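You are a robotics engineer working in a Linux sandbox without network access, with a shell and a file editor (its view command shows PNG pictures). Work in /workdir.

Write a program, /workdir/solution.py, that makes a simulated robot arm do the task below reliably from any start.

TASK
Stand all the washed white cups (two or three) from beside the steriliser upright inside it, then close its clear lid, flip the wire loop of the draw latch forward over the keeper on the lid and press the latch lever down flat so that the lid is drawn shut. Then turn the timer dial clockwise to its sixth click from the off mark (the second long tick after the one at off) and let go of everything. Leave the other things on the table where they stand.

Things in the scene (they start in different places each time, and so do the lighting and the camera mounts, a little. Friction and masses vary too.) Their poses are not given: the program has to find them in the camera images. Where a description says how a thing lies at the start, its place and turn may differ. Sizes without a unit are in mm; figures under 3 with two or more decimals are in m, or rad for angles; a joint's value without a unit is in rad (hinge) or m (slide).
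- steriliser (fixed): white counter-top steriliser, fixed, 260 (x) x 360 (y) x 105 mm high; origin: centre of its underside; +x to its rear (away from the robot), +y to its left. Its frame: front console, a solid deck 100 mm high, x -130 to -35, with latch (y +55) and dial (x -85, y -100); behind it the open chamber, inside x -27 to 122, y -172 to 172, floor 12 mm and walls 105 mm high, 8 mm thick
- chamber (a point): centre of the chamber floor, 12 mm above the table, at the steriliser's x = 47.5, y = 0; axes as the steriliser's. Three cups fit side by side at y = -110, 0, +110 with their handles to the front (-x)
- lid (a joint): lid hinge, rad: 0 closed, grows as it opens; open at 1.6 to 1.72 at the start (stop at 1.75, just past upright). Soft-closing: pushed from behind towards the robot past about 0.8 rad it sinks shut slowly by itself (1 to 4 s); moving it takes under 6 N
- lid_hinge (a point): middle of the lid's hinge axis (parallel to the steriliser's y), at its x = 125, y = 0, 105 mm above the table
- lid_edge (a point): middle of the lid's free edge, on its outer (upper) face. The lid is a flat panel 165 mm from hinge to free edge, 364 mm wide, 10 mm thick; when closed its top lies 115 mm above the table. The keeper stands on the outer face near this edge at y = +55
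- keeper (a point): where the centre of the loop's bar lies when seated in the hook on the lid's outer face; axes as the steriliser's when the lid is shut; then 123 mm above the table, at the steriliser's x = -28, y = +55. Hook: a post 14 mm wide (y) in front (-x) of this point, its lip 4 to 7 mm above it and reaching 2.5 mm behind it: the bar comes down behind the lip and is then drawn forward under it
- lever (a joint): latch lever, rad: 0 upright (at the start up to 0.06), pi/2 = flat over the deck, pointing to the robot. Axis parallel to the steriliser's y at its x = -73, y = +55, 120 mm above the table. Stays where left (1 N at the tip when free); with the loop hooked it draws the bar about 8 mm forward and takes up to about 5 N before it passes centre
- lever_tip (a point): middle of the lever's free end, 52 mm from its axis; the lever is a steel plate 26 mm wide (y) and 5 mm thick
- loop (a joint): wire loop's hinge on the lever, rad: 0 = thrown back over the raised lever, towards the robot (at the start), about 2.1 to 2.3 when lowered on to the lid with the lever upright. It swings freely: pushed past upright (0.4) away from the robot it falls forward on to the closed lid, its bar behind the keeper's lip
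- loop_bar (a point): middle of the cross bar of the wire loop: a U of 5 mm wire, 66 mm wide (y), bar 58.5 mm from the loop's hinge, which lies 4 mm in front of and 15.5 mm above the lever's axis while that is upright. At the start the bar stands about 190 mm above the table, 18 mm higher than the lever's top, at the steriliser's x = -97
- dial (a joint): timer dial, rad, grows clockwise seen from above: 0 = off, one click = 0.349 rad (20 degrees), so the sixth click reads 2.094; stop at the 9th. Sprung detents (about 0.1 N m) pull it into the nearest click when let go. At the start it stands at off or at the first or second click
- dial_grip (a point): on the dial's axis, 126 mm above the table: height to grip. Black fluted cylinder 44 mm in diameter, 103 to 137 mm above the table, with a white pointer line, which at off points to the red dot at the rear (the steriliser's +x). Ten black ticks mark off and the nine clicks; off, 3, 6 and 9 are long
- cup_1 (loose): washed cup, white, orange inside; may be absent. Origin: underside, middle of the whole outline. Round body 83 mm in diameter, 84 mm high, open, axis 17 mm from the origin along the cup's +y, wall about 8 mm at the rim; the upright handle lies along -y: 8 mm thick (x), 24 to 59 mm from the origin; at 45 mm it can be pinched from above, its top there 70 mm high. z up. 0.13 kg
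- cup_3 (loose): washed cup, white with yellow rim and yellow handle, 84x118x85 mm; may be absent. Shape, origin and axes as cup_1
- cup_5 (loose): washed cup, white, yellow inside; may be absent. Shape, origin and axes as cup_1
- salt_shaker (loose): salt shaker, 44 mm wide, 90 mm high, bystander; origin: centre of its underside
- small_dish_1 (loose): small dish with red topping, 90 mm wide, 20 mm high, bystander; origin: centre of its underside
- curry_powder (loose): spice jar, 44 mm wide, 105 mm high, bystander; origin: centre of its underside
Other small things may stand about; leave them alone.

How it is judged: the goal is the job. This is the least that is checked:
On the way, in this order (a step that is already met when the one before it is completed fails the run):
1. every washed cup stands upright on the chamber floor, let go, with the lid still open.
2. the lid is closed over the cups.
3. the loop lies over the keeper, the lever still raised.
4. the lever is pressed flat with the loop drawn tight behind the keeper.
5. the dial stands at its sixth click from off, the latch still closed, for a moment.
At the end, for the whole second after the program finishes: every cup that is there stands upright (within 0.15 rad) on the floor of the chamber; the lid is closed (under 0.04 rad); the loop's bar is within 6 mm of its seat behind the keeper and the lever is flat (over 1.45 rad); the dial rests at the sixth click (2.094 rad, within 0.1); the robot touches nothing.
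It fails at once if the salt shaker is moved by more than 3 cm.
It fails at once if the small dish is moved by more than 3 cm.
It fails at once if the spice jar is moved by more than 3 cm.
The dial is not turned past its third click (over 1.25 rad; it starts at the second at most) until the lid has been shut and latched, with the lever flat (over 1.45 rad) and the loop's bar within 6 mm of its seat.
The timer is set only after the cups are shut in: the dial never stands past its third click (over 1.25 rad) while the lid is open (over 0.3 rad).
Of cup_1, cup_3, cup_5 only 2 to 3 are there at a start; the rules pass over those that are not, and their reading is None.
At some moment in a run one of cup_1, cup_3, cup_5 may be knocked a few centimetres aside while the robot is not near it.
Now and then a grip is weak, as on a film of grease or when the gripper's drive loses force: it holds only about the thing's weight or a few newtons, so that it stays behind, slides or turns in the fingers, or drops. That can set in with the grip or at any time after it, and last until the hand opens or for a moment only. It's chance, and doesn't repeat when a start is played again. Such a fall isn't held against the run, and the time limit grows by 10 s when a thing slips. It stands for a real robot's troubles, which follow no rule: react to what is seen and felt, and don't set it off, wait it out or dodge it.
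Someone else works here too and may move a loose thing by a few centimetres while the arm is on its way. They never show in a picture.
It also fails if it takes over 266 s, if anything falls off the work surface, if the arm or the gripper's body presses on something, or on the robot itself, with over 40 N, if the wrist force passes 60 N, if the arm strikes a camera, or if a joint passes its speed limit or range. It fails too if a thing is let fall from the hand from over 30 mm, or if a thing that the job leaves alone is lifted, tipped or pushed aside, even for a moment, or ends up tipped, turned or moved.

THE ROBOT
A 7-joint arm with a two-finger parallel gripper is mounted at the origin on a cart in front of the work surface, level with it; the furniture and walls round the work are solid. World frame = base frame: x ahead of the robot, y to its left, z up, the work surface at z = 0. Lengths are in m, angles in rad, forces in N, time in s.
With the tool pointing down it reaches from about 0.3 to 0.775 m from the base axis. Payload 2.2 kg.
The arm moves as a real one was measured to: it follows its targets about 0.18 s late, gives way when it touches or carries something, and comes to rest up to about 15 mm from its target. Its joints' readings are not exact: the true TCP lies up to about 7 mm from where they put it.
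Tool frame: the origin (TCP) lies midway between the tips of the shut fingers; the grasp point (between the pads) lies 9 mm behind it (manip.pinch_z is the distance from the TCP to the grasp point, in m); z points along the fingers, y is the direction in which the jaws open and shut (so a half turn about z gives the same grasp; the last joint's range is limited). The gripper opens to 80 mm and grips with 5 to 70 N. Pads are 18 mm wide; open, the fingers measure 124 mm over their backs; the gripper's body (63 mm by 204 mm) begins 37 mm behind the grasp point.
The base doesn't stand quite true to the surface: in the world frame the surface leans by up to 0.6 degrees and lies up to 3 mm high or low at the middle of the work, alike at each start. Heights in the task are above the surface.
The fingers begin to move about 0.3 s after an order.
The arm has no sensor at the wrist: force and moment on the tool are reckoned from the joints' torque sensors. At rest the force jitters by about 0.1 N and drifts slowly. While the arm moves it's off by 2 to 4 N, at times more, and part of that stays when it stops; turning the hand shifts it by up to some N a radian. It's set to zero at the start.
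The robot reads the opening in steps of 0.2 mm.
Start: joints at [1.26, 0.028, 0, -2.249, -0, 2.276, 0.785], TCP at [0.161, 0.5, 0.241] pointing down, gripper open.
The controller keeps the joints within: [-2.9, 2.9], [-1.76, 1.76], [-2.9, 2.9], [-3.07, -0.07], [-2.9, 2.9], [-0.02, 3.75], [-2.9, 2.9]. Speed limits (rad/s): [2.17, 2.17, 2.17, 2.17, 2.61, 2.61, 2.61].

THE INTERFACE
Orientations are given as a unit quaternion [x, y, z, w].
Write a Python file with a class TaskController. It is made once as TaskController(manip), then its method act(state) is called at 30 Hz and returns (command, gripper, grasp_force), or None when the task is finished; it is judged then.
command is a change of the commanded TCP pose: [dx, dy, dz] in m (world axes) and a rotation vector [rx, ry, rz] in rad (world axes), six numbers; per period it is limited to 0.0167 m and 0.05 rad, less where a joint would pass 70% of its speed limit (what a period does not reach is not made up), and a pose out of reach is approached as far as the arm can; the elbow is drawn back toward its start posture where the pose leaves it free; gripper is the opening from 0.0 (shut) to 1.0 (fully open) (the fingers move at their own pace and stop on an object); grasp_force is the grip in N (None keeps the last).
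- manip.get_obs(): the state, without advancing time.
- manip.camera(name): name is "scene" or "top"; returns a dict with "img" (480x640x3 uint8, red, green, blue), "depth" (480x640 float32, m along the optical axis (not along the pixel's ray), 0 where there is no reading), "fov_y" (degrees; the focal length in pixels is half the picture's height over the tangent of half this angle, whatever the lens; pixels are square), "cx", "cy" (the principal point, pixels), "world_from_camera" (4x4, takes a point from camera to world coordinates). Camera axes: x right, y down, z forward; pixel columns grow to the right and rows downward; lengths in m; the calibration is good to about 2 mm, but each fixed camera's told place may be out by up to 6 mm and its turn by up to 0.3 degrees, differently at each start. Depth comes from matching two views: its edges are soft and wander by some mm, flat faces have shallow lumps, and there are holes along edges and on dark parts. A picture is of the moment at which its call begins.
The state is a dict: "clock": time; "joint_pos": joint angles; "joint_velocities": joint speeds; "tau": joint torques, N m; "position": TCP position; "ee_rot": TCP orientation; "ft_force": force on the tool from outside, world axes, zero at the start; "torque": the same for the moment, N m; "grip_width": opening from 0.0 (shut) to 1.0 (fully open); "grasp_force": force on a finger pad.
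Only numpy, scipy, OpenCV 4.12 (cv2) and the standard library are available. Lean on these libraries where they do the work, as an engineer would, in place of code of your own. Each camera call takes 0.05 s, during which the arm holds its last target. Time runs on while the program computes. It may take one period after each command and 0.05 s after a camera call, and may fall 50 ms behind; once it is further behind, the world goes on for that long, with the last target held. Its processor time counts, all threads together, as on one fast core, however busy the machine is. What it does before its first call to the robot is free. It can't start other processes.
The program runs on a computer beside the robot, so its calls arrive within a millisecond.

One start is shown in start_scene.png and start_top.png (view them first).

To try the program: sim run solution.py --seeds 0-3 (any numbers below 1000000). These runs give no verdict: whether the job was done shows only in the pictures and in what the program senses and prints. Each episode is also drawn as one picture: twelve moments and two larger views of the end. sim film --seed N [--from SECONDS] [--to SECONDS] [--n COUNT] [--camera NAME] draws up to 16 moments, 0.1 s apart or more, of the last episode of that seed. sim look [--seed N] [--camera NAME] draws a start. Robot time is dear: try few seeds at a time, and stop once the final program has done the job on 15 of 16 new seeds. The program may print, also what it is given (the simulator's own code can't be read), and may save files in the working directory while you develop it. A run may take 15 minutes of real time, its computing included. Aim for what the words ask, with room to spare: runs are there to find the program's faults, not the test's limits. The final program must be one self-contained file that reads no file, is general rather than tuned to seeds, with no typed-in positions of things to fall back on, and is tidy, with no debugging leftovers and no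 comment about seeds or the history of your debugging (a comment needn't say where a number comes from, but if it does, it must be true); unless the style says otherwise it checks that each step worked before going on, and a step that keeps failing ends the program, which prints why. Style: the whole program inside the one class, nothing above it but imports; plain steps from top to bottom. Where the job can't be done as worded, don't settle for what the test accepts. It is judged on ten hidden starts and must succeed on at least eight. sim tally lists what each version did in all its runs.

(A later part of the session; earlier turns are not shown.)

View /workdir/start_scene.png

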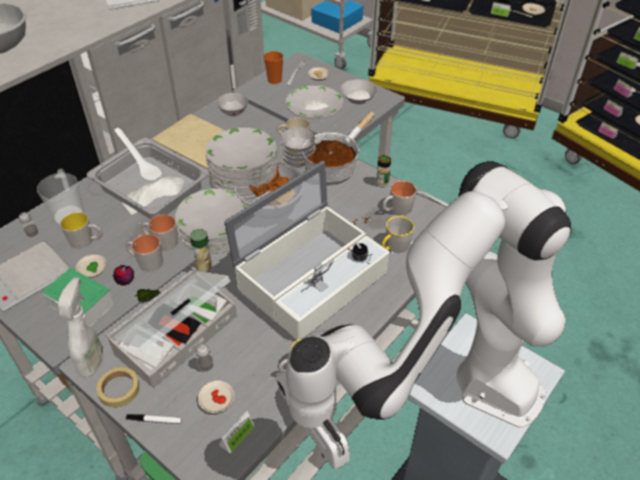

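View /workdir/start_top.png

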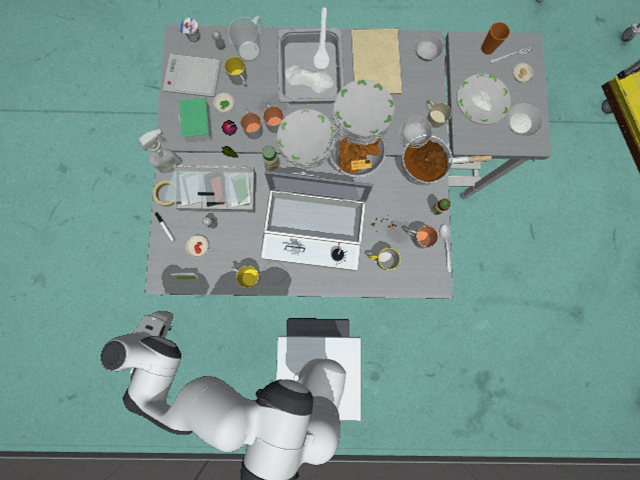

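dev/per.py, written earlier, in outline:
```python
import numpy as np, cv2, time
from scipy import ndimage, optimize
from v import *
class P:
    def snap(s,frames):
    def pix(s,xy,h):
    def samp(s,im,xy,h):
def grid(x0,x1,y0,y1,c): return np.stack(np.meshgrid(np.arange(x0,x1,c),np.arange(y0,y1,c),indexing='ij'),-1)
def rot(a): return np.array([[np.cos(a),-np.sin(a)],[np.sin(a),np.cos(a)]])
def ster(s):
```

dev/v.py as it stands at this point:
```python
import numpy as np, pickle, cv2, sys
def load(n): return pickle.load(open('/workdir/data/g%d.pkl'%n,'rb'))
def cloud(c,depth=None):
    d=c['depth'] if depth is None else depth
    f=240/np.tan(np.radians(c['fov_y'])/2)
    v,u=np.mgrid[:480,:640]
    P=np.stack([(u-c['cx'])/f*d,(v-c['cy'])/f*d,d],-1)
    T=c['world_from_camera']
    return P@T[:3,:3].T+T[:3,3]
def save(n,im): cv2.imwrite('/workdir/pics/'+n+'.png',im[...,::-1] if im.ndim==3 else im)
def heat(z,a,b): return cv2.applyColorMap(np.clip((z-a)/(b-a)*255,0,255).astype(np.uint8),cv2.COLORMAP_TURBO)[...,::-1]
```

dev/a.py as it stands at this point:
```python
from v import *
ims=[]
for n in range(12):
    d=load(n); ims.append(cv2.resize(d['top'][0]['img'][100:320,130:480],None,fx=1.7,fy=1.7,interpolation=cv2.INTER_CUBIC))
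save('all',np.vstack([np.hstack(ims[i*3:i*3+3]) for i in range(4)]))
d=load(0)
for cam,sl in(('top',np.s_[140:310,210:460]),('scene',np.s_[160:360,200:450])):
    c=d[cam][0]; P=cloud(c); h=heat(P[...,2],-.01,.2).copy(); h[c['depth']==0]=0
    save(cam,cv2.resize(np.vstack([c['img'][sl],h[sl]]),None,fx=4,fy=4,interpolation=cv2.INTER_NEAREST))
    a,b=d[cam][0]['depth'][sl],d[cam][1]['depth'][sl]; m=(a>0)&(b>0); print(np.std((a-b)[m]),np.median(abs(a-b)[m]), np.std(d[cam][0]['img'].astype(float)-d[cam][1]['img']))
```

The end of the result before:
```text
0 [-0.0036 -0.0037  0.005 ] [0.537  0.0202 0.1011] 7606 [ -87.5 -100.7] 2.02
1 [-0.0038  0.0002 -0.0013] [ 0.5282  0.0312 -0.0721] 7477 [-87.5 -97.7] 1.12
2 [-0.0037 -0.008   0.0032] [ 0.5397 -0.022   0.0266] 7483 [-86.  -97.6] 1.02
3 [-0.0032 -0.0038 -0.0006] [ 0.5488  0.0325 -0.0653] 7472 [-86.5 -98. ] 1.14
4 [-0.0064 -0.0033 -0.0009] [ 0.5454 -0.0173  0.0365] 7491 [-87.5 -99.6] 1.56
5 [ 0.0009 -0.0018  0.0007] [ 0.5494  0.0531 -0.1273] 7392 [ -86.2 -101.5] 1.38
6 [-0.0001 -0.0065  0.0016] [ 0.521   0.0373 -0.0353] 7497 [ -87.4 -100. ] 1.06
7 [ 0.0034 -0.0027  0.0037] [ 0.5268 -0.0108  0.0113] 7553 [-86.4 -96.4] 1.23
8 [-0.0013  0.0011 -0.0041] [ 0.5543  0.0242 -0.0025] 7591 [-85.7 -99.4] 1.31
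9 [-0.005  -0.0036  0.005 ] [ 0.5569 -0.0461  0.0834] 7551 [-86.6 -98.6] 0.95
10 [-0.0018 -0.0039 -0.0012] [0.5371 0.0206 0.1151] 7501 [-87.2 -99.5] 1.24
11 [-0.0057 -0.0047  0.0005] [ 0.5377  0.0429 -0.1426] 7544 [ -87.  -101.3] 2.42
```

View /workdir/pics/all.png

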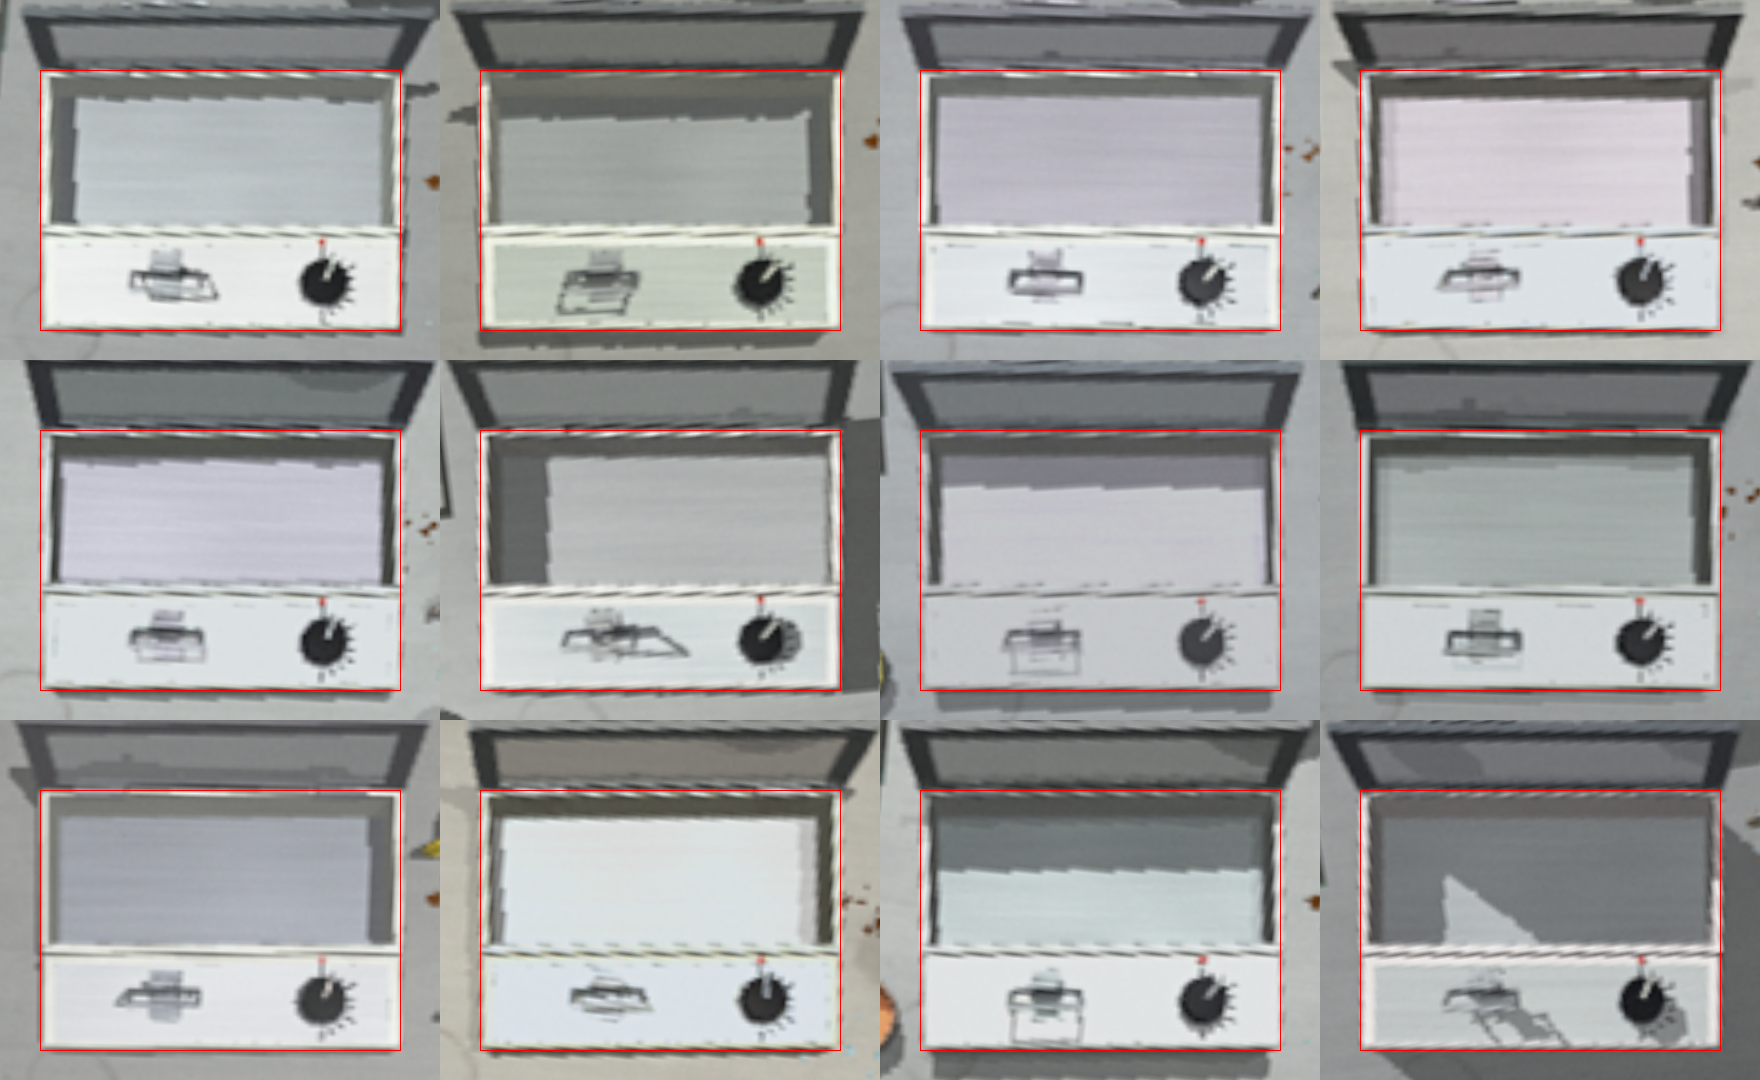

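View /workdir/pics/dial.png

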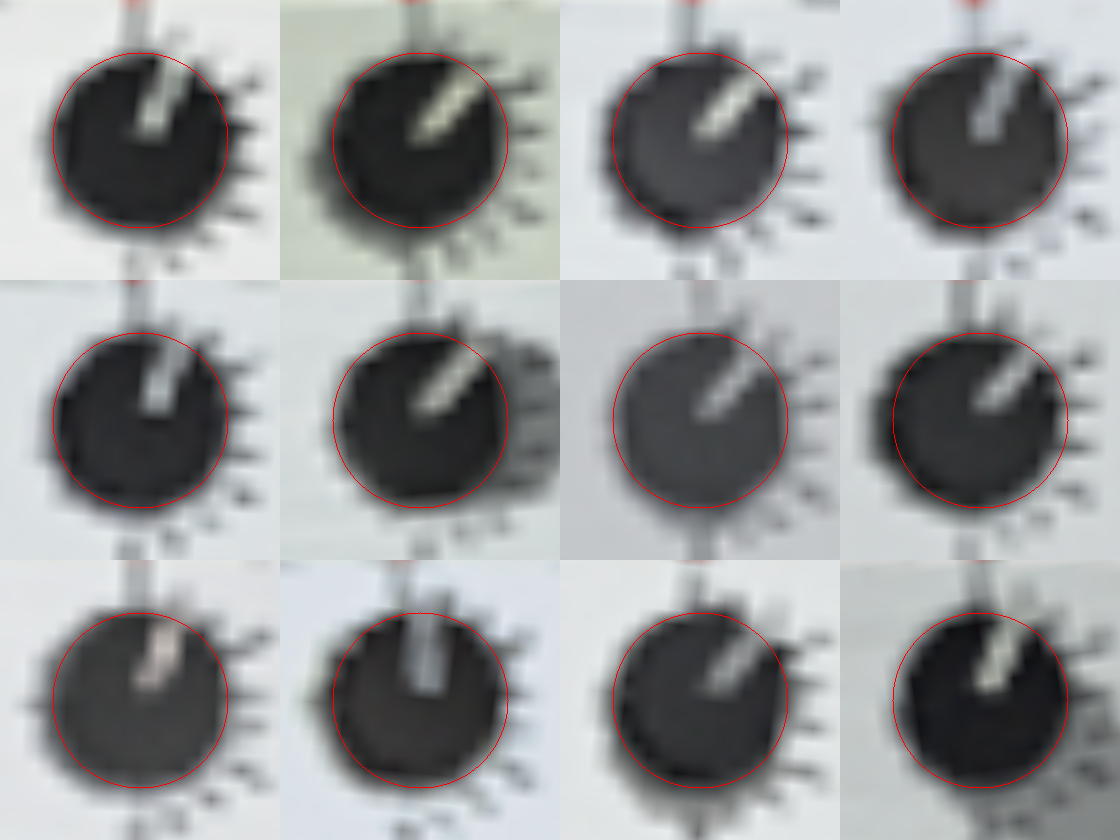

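```bash
cd /workdir/dev; cat > per2.py <<'E'
from per import *
def cups(s):
    G=grid(.15,.85,-.75,.75,.002); h=s.samp(s.H,G,.078)
    r=np.linalg.norm(grid(-.06,.061,-.06,.061,.002),axis=-1)
    hc=np.clip(h,0,.09)
    K=grid(-.06,.061,-.06,.061,.002); ang=np.arctan2(K[...,1],K[...,0])
    sc=[]
    for k in range(8):
        sec=np.cos(ang-k*np.pi/4)>np.cos(np.pi/8)
        ring=sec&(abs(r-.038)<.004); out=sec&(abs(r-.054)<.004)
        sc.append([cv2.filter2D(hc,-1,(m/m.sum()).astype(np.float32)) for m in(ring,out)])
    sc=np.array(sc); m=r<.012
    mid=cv2.filter2D(hc,-1,(m/m.sum()).astype(np.float32))
    S=np.sort(sc[:,0]-np.maximum(sc[:,1],mid),0)[1:5].mean(0)
    res=[]
    for i in np.argwhere((S==ndimage.maximum_filter(S,31))&(S>.005)):
        c=G[tuple(i)]
        p=s.P[...,:2]; k=(np.linalg.norm(p-c,axis=-1)<.1)&s.ok; p=p[k]; hh=s.H[k]
        q=p[(hh>.04)&(hh<.1)&(np.linalg.norm(p-c,axis=1)<.05)]
        f=optimize.least_squares(lambda x:np.linalg.norm(q-x[:2],axis=1)-x[2],[*c,.038],loss='soft_l1',f_scale=.003).x
        a=np.radians(np.arange(0,360,2.)); u=np.c_[np.cos(a),np.sin(a)]; v=u[:,::-1]*[-1,1]
        rr=np.arange(.052,.072,.002)
        pr=lambda o:s.samp(s.H,f[:2]+u[:,None]*rr[:,None]+o*v[:,None],.065).mean(1)
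        hs=np.minimum(pr(0),.07)-np.maximum(pr(.013),pr(-.013))
        hs=ndimage.gaussian_filter1d(hs,2,mode='wrap')
        res.append((S[tuple(i)],c,f,a[hs.argmax()],hs.max(),mid[tuple(i)],sc[:,0,i[0],i[1]].mean()))
    return res
def dial(s,p):
    L=grid(-.03,.0301,-.03,.0301,.0005)
    g=s.samp(s.img.mean(2),(L+[-.085,-.1])@rot(p[2]).T+p[:2],.137)
    r=np.linalg.norm(L,axis=-1)
    g=g-np.median(g[r<.016])
    K=grid(-.025,.0251,-.025,.0251,.0005); rk=np.linalg.norm(K,axis=-1)
    out=[]
    for a in np.radians(np.arange(-20,200,2.)):
        q=K@rot(-a)
        t=cv2.GaussianBlur(((q[...,0]>.002)&(abs(q[...,1])<.002)).astype(np.float32),(0,0),3.5)
        out.append(cv2.matchTemplate(g,t,cv2.TM_CCOEFF_NORMED,mask=(rk<.017).astype(np.float32))[2:-2,2:-2])
    out=np.array(out); i=np.unravel_index(out.argmax(),out.shape)
    return -20+2*i[0],i[1]/2-4,i[2]/2-4,out.max()
if __name__=='__main__':
    ims=[]
    for n in range(12):
        s=P(); s.snap(load(n)['top']); p,_=ster(s); t=time.time(); R=cups(s); print(n,round(time.time()-t,2),dial(s,p))
        im=s.samp(s.img,grid(.25,.8,-.6,.6,.0015)[::-1,::-1],.08).astype(np.uint8)
        px=lambda c:(int((.6-c[1])/.0015),int((.8-c[0])/.0015))
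        for S,c,f,a,hs,mid,ring in R:
            print('   ',round(S*1e3,1),c.round(3),((f[:2]-c)*1e3).round(1),round(f[2]*1e3,1),round(np.degrees(a)),round(hs*1e3),round(mid*1e3),round(ring*1e3))
            cv2.circle(im,px(f),28,(255,0,0)); cv2.line(im,px(f),px(f[:2]+.09*np.array([np.cos(a),np.sin(a)])),(0,0,255))
        ims.append(im)
    save('all',np.vstack([np.hstack(ims[i*2:i*2+2]) for i in range(6)]))
E
python3 per2.py
```

View /workdir/pics/all.png

```text
0 0.86 (np.int64(26), np.float64(-0.5), np.float64(-0.5), np.float32(0.9602949))
    37.5 [0.356 0.32 ] [0.2 2.6] 39.4 126 35 6 49
    40.6 [ 0.424 -0.306] [ 0.2 -5.2] 39.2 132 32 5 50
    44.5 [ 0.608 -0.382] [ 2.7 -5.2] 39.2 82 23 6 55
    5.0 [ 0.65  -0.428] [ 2.4 -1.2] 29.9 172 21 7 33
    5.6 [ 0.846 -0.204] [2.7 6. ] 36.3 168 15 33 57
1 0.75 (np.int64(40), np.float64(-0.5), np.float64(0.5), np.float32(0.97295886))
    41.7 [0.38  0.374] [-0.8  4.3] 38.2 80 26 5 50
    46.7 [ 0.4   -0.412] [ 1.1 -4.1] 39.0 88 38 5 57
    5.7 [ 0.844 -0.056] [4.5 1.4] 36.5 244 4 66 75
    5.8 [0.848 0.08 ] [-2.   0.7] 36.4 174 1 71 79
2 0.83 (np.int64(44), np.float64(0.0), np.float64(0.5), np.float32(0.9669672))
    37.4 [0.394 0.264] [1.2 2.7] 38.3 76 29 5 47
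    40.1 [ 0.486 -0.314] [ 2.7 -4.3] 39.0 118 32 5 49
    6.8 [ 0.556 -0.296] [1.  9.5] 43.7 274 30 1 22
    42.1 [ 0.596 -0.346] [ 2.6 -4.5] 39.5 90 28 7 54
    6.1 [ 0.848 -0.066] [3.4 1. ] 35.9 246 3 57 70
3 0.79 (np.int64(22), np.float64(-1.5), np.float64(0.5), np.float32(0.95394707))
    45.7 [ 0.4   -0.368] [ 1.3 -3.3] 38.8 66 29 6 55
    40.3 [0.454 0.364] [0.1 2.8] 39.4 98 31 8 50
    36.3 [ 0.52 -0.26] [ 3.  -3.7] 38.7 76 27 8 50
    8.9 [ 0.848 -0.062] [3.1 0.5] 36.2 242 3 55 72
4 0.85 (np.int64(22), np.float64(0.0), np.float64(-2.0), np.float32(0.9544591))
    34.5 [ 0.352 -0.264] [ 1.4 -3.2] 39.0 124 32 6 47
    43.2 [ 0.534 -0.306] [ 3.2 -3.1] 38.4 114 31 8 53
    5.8 [0.848 0.076] [-2.1  0. ] 36.3 202 1 72 79
5 1.01 (np.int64(44), np.float64(1.0), np.float64(0.5), np.float32(0.96801615))
    42.3 [0.396 0.362] [1.3 4. ] 38.8 86 31 4 51
    41.2 [ 0.608 -0.358] [ 2.4 -4.7] 38.3 88 27 7 53
    5.5 [0.7  0.61] [  1.9 -24.9] 41.7 84 8 4 42
    5.1 [ 0.812 -0.102] [1.4 1.7] 32.6 238 15 56 69
    10.6 [ 0.848 -0.2  ] [3.3 4.9] 35.6 172 8 34 53
6 0.91 (np.int64(44), np.float64(0.5), np.float64(0.0), np.float32(0.98065794))
    36.5 [ 0.372 -0.352] [ 2.1 -6. ] 40.0 94 33 8 46
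    41.0 [0.42  0.304] [0.8 2.5] 38.6 98 30 8 53
    39.5 [ 0.558 -0.314] [ 3.1 -3.8] 39.9 82 24 6 51
7 0.77 (np.int64(44), np.float64(1.5), np.float64(0.5), np.float32(0.9734592))
    42.4 [ 0.388 -0.362] [ 1.2 -4.4] 38.9 104 34 6 53
    39.6 [0.412 0.316] [0.4 3.7] 38.7 80 28 5 48
    41.8 [ 0.556 -0.346] [ 3.  -4.6] 39.3 66 22 5 52
    8.6 [0.694 0.604] [ -2.6 155.7] 168.3 184 1 4 45
8 0.69 (np.int64(22), np.float64(1.0), np.float64(-1.5), np.float32(0.9478656))
    40.9 [0.408 0.36 ] [1.5 3.8] 39.0 92 28 5 49
    38.3 [ 0.45 -0.28] [ 1.2 -4.7] 39.0 84 31 8 50
    43.5 [ 0.65  -0.256] [ 2.3 -2.9] 38.5 106 27 7 55
    5.2 [0.69  0.612] [ -0.7 -24.7] 34.7 84 16 3 41
    6.6 [ 0.794 -0.154] [ 4.3 -0.1] 33.3 284 11 33 64
9 0.72 (np.int64(-2), np.float64(0.0), np.float64(-2.0), np.float32(0.92173904))
    38.7 [ 0.372 -0.318] [ 0.4 -3.8] 39.3 82 32 6 50
    45.4 [0.508 0.416] [2.5 3.5] 38.7 88 32 5 54
    6.7 [0.524 0.346] [-5.6 -0.3] 40.1 128 30 0 26
    5.6 [0.694 0.604] [ -0.7 -25.4] 34.2 64 4 5 42
10 0.85 (np.int64(44), np.float64(1.5), np.float64(-1.5), np.float32(0.96512955))
    33.4 [0.416 0.258] [-0.2  2.1] 39.2 80 30 6 44
    40.4 [ 0.45 -0.32] [ 1.7 -3.1] 39.4 118 33 6 51
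    42.9 [ 0.58 -0.36] [ 2.8 -3.6] 39.6 78 22 8 55
    7.4 [ 0.796 -0.146] [ 4.7 -1.5] 33.3 280 11 33 64
    10.0 [ 0.848 -0.2  ] [4.  5.7] 35.5 172 12 36 56
    6.0 [ 0.848 -0.144] [2.  1.7] 35.7 234 3 49 61
11 0.95 (np.int64(22), np.float64(0.5), np.float64(-1.0), np.float32(0.9681809))
    42.9 [ 0.384 -0.318] [ 0.8 -4.6] 39.4 76 32 7 53
    5.2 [0.4   0.456] [ 7.1 17.1] 36.3 332 22 3 20
    43.2 [0.438 0.408] [2.  3.3] 38.8 88 35 5 52
    42.8 [ 0.626 -0.254] [ 1.9 -3.7] 38.6 100 27 6 52
    6.2 [ 0.8   -0.102] [1.7 1.2] 32.6 238 17 56 69
    8.3 [ 0.838 -0.064] [1.9 1. ] 36.4 196 6 62 73
```

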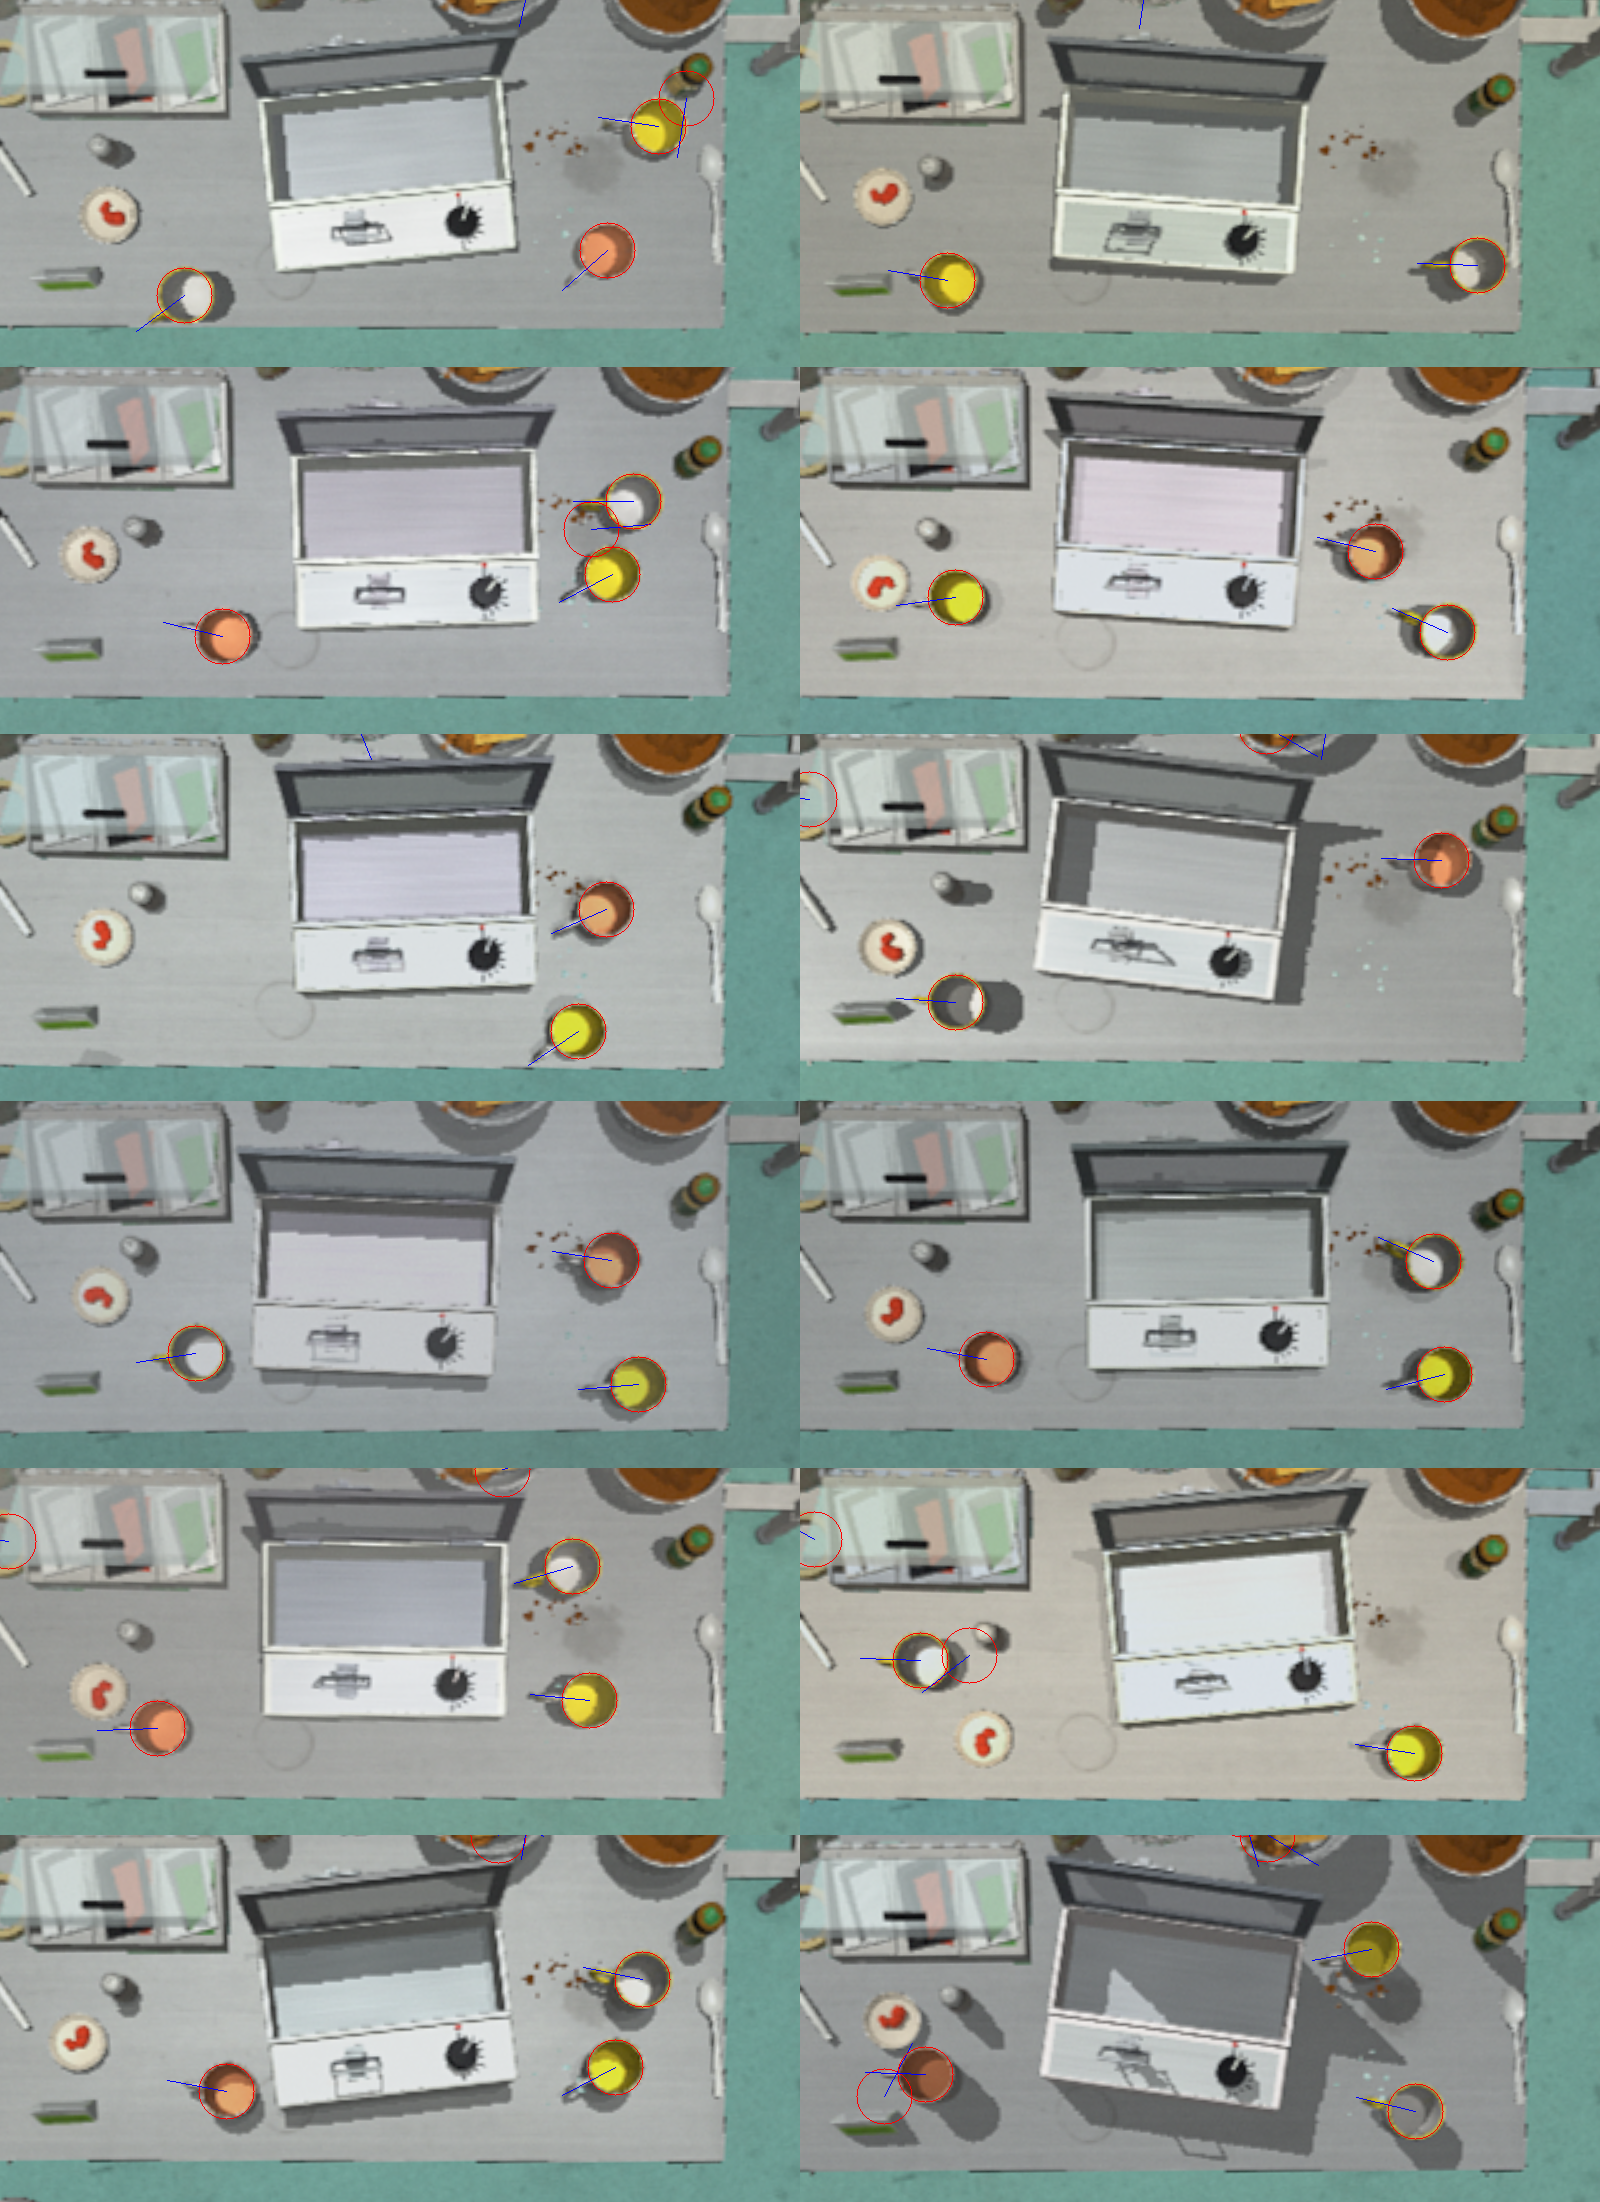

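```bash
cd /workdir/dev; cat > exp1.py <<'E'
import sys; sys.path.insert(0,'/workdir/dev')
from per import *
from scipy.spatial.transform import Rotation as Rot
import pickle
class TaskController:
    def __init__(s,m): s.m=m; s.g=s.run(); s.grip=1.; s.log=[]; s.tag=''
    def act(s,st):
        s.st=st
        try: c=next(s.g)
        except StopIteration:
            pickle.dump(s.log,open('/workdir/data/exp1_%d.pkl'%int(s.p[0]*1e4),'wb')); return None
        return c,s.grip,40.
    def down(s,y): return Rot.from_euler('z',y)*Rot.from_euler('x',np.pi)
    def step(s,p,R):
        d=np.r_[p-s.cp,(R*s.cR.inv()).as_rotvec()]; s.cp=p.copy(); s.cR=R
        s.log.append(dict(s.st,ref=p.copy(),R=R.as_quat(),tag=s.tag)); yield d
    def wait(s,T):
        for i in range(int(T*30)): yield from s.step(s.cp,s.cR)
    def move(s,p,y,v=.2):
        p0,R0=s.cp,s.cR; w=(s.down(y)*R0.inv()).as_rotvec(); n=int(30*max(.4,1.5*np.linalg.norm(p-p0)/v,1.5*np.linalg.norm(w)/1.))
        for i in range(1,n+1):
            u=i/n; u=u*u*(3-2*u); yield from s.step(p0+(p-p0)*u,Rot.from_rotvec(w*u)*R0)
        yield from s.wait(1.)
        print('%.1f'%s.st['clock'],'err',((s.st['position']-p)*1e3).round(1),np.degrees((Rot.from_quat(s.st['ee_rot'])*s.cR.inv()).as_rotvec()).round(2),'F',s.st['ft_force'].round(1),'q',s.st['joint_pos'].round(2))
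    def W(s,x,y,z):
        xy=rot(s.p[2])@[x,y]+s.p[:2]; return np.r_[xy,z]
    def probe(s,d):
        s.tag='probe'; d=np.r_[rot(s.p[2])@d[:2],d[2]]; f0=s.st['ft_force'].copy()
        for i in range(200):
            yield from s.step(s.cp+d*.02/30,s.cR)
            if -(s.st['ft_force']-f0)@d>10: break
        yield from s.wait(.5); q=s.st['position']
        print('  touch',(np.r_[rot(-s.p[2])@(q[:2]-s.p[:2]),q[2]]*1e3).round(1),(s.st['ft_force']-f0).round(1),((s.cp-q)*1e3).round(1)); s.tag=''
    def run(s):
        v=P(); v.snap([s.m.camera('top') for i in range(6)]); s.p,_=ster(v); print(s.p,v.pl)
        s.cp=s.st['position'].copy(); s.cR=Rot.from_quat(s.st['ee_rot']); a=s.p[2]; s.grip=0.
        yield from s.move(s.W(-.08,.14,.24),a,.3)
        yield from s.move(s.W(-.08,.14,.13),a)
        yield from s.probe(np.array([0,0,-1.]))
        yield from s.move(s.W(-.08,.14,.14),a)
        yield from s.move(s.W(.03,.13,.14),a)
        for st,d in(((.01,.13),(-1,0)),((.04,.135),(0,1)),((.04,-.135),(0,-1)),((.01,-.13),(-1,0))):
            yield from s.move(s.W(*st,.09),a)
            yield from s.probe(np.array([*d,0.]))
            yield from s.move(s.W(*st,.09),a)
        yield from s.move(s.W(.03,-.13,.2),a)
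        yield from s.move(s.W(-.1,-.35,.2),a+1.5)
        yield from s.move(s.W(.03,-.13,.2),a+3.1)
E
cd ..; time sim run dev/exp1.py --seeds 0-1
```

```text
seed 0: ran (45.44 s, 0.54 s of it while the program computed)
  peaks (forces smoothed over 0.04 s; joint_speed as a share of its limit): {'wrist_N': 13.73, 'joint_speed': 0.5}
  printed:
    [0.53697737 0.02045384 0.10079619] [-0.00363128 -0.0036536   0.00496392]
    4.1 err [-4.9 -3.4  0.7] [-0.42  0.15  0.87] F [ 3.5 -4.3 -0.6] q [ 0.57 -0.15 -0.24 -2.45 -0.05  2.3   1.04]
    5.9 err [ 1.3 -0.4 -1.1] [-1.15  0.37 -0.82] F [ 5.5 -6.6 -0.2] q [ 0.46  0.11 -0.13 -2.49 -0.    2.59  1.04]
      touch [-76.8 140.2 126.9] [-2.   1.6  5.2] [-3.1 -0.6 -8.2]
    8.3 err [ 3.9  1.4 -5.1] [-0.4  -0.29 -0.91] F [ 7.6 -4.3 -1.6] q [ 0.39  0.1  -0.06 -2.49 -0.    2.6   1.04]
    10.1 err [-3.4 -1.7  0.5] [-0.85 -0.73 -1.1 ] F [ 5.1 -7.9 -0.3] q [ 0.32  0.32 -0.05 -2.15 -0.    2.48  0.98]
    11.5 err [ 2.5 -0.1 -1.8] [-1.02  0.43 -0.73] F [ 4.6 -5.4 -1.1] q [ 0.31  0.4  -0.03 -2.19 -0.    2.58  0.98]
      touch [-16.1 130.7  85.8] [11.   1.1 -3.5] [-27.   -3.5   4.2]
    16.1 err [-4.1 -1.3  1.9] [-0.38 -0.58 -0.8 ] F [ 5.8 -5.6 -1.6] q [ 0.3   0.37 -0.02 -2.23 -0.    2.61  0.98]
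    17.5 err [-4.1 -1.3  1.8] [-0.42 -0.59 -0.83] F [ 5.7 -7.4 -1. ] q [ 0.29  0.44 -0.02 -2.11 -0.    2.56  0.98]
      touch [ 35.8 152.6  92.4] [  0.9 -10.6   1.6] [ 1.2 30.  -2.4]
    21.8 err [-1.   0.4  2.4] [-0.37  0.16 -1.41] F [ 5.3 -4.2 -0.7] q [ 0.28  0.45 -0.01 -2.09 -0.    2.53  0.99]
    24.8 err [-4.3  0.9  2.4] [-1.18 -0.28 -0.98] F [ 4.7 -4.9 -1.1] q [-0.13  0.47 -0.05 -2.05  0.01  2.53  0.52]
      touch [  35.4 -163.4   92.8] [-3.4 10.4  1.5] [  7.5 -27.7  -2.8]
    29.5 err [4.1 0.8 2.1] [0.35 0.5  0.64] F [ 4.5 -5.1 -0.9] q [-0.18  0.5  -0.   -2.01  0.01  2.49  0.48]
    30.9 err [ 7.4  1.5 -3.3] [0.34 0.61 0.41] F [ 7.4 -5.5 -0.5] q [-0.18  0.45 -0.   -2.11  0.01  2.55  0.48]
      touch [ -16.7 -128.7   86. ] [10.8  1.8 -3.9] [-30.3  -4.3   4. ]
    35.7 err [-4.4 -0.4  2.2] [ 0.17 -0.55 -0.03] F [ 5.3 -6.4 -1.8] q [-0.19  0.41  0.   -2.17  0.01  2.59  0.48]
    37.5 err [-0.3 -1.7 -0.3] [ 0.28 -0.54  0.51] F [ 5.7 -5.9 -0.5] q [-0.19  0.26  0.   -2.05  0.01  2.32  0.48]
    40.7 err [ 1.3  3.3 -2. ] [ 0.16  0.08 -1.62] F [-3.   2.3 -1. ] q [-0.61  0.24 -0.01 -2.08  0.    2.32 -1.41]
    44.1 err [-5.1  1.9  0.6] [-0.27 -0.28 -1.46] F [-10.8  -8.9  -1.5] q [-0.34  0.25  0.17 -2.07 -0.06  2.32 -2.53]
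seed 1: ran (45.38 s, 0.91 s of it while the program computed)
  peaks (forces smoothed over 0.04 s; joint_speed as a share of its limit): {'wrist_N': 15.56, 'joint_speed': 0.51}; upsets: ['cup_5 knocked at 39.2 s']
  printed:
    [ 0.52822381  0.03140034 -0.07115576] [-4.05968294e-03 -1.42529083e-05 -1.25529879e-03]
    4.4 err [-4.6 -3.5  0.5] [-0.32  0.04  0.9 ] F [-7.1  3.7 -2.5] q [ 0.6  -0.08 -0.23 -2.38 -0.03  2.3   1.23]
    6.2 err [ 2.  -0.4  2.2] [-1.    0.32 -0.48] F [-8.   1.2  1.3] q [ 0.49  0.16 -0.12 -2.41  0.01  2.56  1.23]
      touch [-77.6 140.3 101.8] [-0.3 -2.2  8.8] [-2.5 -0.1 -7.1]
    9.8 err [ 4.4  2.  -1.9] [ 0.02 -0.25 -0.62] F [-6.   0.8  1. ] q [ 0.41  0.15 -0.04 -2.42  0.01  2.57  1.23]
    11.6 err [-3.9 -1.   0.7] [-0.38 -0.57 -1.39] F [-5.4  1.  -0.7] q [ 0.32  0.35 -0.04 -2.09  0.01  2.45  1.15]
    13.0 err [ 2.2  0.4 -1.9] [-0.63  0.56 -0.74] F [-6.8  1.2  2.9] q [ 0.32  0.44 -0.03 -2.13  0.01  2.55  1.15]
      touch [ -7.6 131.9  86. ] [11.3 -0.1 -7.6] [-26.5   0.    4. ]
    17.1 err [-4.5 -0.7  2.1] [ 0.05 -0.42 -0.81] F [-8.1  1.3  1.3] q [ 0.3   0.41 -0.02 -2.17  0.01  2.58  1.15]
    18.5 err [-4.6 -0.1  1.8] [ 0.01 -0.43 -1.29] F [-7.2  1.4  1.5] q [ 0.29  0.47 -0.02 -2.05  0.01  2.53  1.15]
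      touch [ 36.  147.1  92.5] [ -1.  -10.9  -1.4] [ 5.5 20.9 -2.5]
    22.1 err [-0.   1.9  2.5] [-0.06  0.39 -1.13] F [-6.5  2.2  0.9] q [ 0.28  0.49 -0.   -2.02  0.01  2.5   1.15]
    25.1 err [ 3.9 -0.8 -3.6] [-0.98  0.89 -0.96] F [-5.8  2.4  0.7] q [-0.13  0.44 -0.06 -2.13  0.01  2.55  0.69]
      touch [  39.5 -166.6   86.3] [-0.8 10.   0.6] [ -1.3 -25.    3.7]
    29.8 err [ 4.3  0.9 -3.7] [0.39 0.61 0.64] F [-4.9  1.8 -0.8] q [-0.18  0.44 -0.   -2.13  0.01  2.55  0.65]
    31.2 err [ 6.7 -1.3 -3.6] [0.39 0.67 0.57] F [-4.4  2.5 -0.8] q [-0.18  0.38 -0.   -2.23  0.01  2.6   0.65]
      touch [  -8.8 -127.9   85.9] [11.3 -0.3 -5. ] [-31.2   0.1   4.1]
    35.6 err [-4.2  0.9  2.2] [ 0.15 -0.54  0.57] F [-7.1  1.9  1.5] q [-0.18  0.34 -0.   -2.29  0.01  2.63  0.65]
    37.5 err [-0.1 -1.6 -0.8] [ 0.27 -0.51  0.53] F [-5.9 -0.3 -0.3] q [-0.18  0.18 -0.   -2.17  0.01  2.36  0.66]
    40.7 err [ 7.3 -1.8 -2. ] [ 0.35  0.66 -1.58] F [0.4 2.2 0.1] q [-0.56  0.08 -0.09 -2.31  0.01  2.37 -1.27]
    44.1 err [-4.1  2.8  0.5] [ 0.08 -0.65 -1.64] F [ 2.2  8.5 -0.7] q [-0.31  0.16  0.14 -2.19 -0.03  2.37 -2.37]
seed 0 drawn, picture: /workdir/pics/film_14_0.png
seed 1 drawn, picture: /workdir/pics/film_14_1.png
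2 run

real	1m22.473s
user	0m0.042s
sys	0m0.015s
```

```bash
cd /workdir/dev; cat >> v.py <<'E'
def plot(name,t,rows,W=1800,H=260,marks=()):
    ims=[]
    for lab,Y in rows:
        Y=np.asarray(Y,float).reshape(len(t),-1); im=np.full((H,W,3),255,np.uint8); a,b=np.nanmin(Y),np.nanmax(Y)+1e-9
        X=lambda x:(60+(x-t[0])/(t[-1]-t[0])*(W-70)); Yp=lambda y:H-20-(y-a)/(b-a)*(H-40)
        st=10**np.floor(np.log10((b-a)/2)); st*=2 if (b-a)/st>10 else 1
        for g in np.arange(np.ceil(a/st)*st,b,st): cv2.line(im,(60,int(Yp(g))),(W,int(Yp(g))),(220,)*3); cv2.putText(im,'%g'%round(g,4),(2,int(Yp(g))+4),0,.4,(0,0,0))
        for g in range(int(t[0])+1,int(t[-1])+1,1+int((t[-1]-t[0])/60)): cv2.line(im,(int(X(g)),0),(int(X(g)),H-15),(220,)*3); cv2.putText(im,str(g),(int(X(g))-6,H-3),0,.4,(0,0,0))
        for k in range(Y.shape[1]): cv2.polylines(im,[np.c_[X(t),Yp(Y[:,k])].astype(np.int32)],False,[(220,0,0),(0,150,0),(0,0,230),(0,0,0)][k],1,cv2.LINE_AA)
        cv2.putText(im,lab,(70,14),0,.5,(0,0,0)); ims.append(im)
    save(name,np.vstack(ims))
E
cat > a.py <<'E'
from v import *
L=pickle.load(open('/workdir/data/exp1_5369.pkl','rb')); g=lambda k:np.array([l[k] for l in L]); t=g('clock')
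r=g('ref'); rd=np.vstack([r[:1].repeat(5,0),r[:-5]])
plot('plot',t,[('err',np.clip((g('position')-rd)*1e3,-30,30)),('F',g('ft_force')),('T',g('torque')),('v',np.gradient(g('position'),axis=0).clip(-.002,.002)*30e3)])
E
python3 a.py
```

View /workdir/pics/plot.png

View /workdir/pics/film_14_0.png

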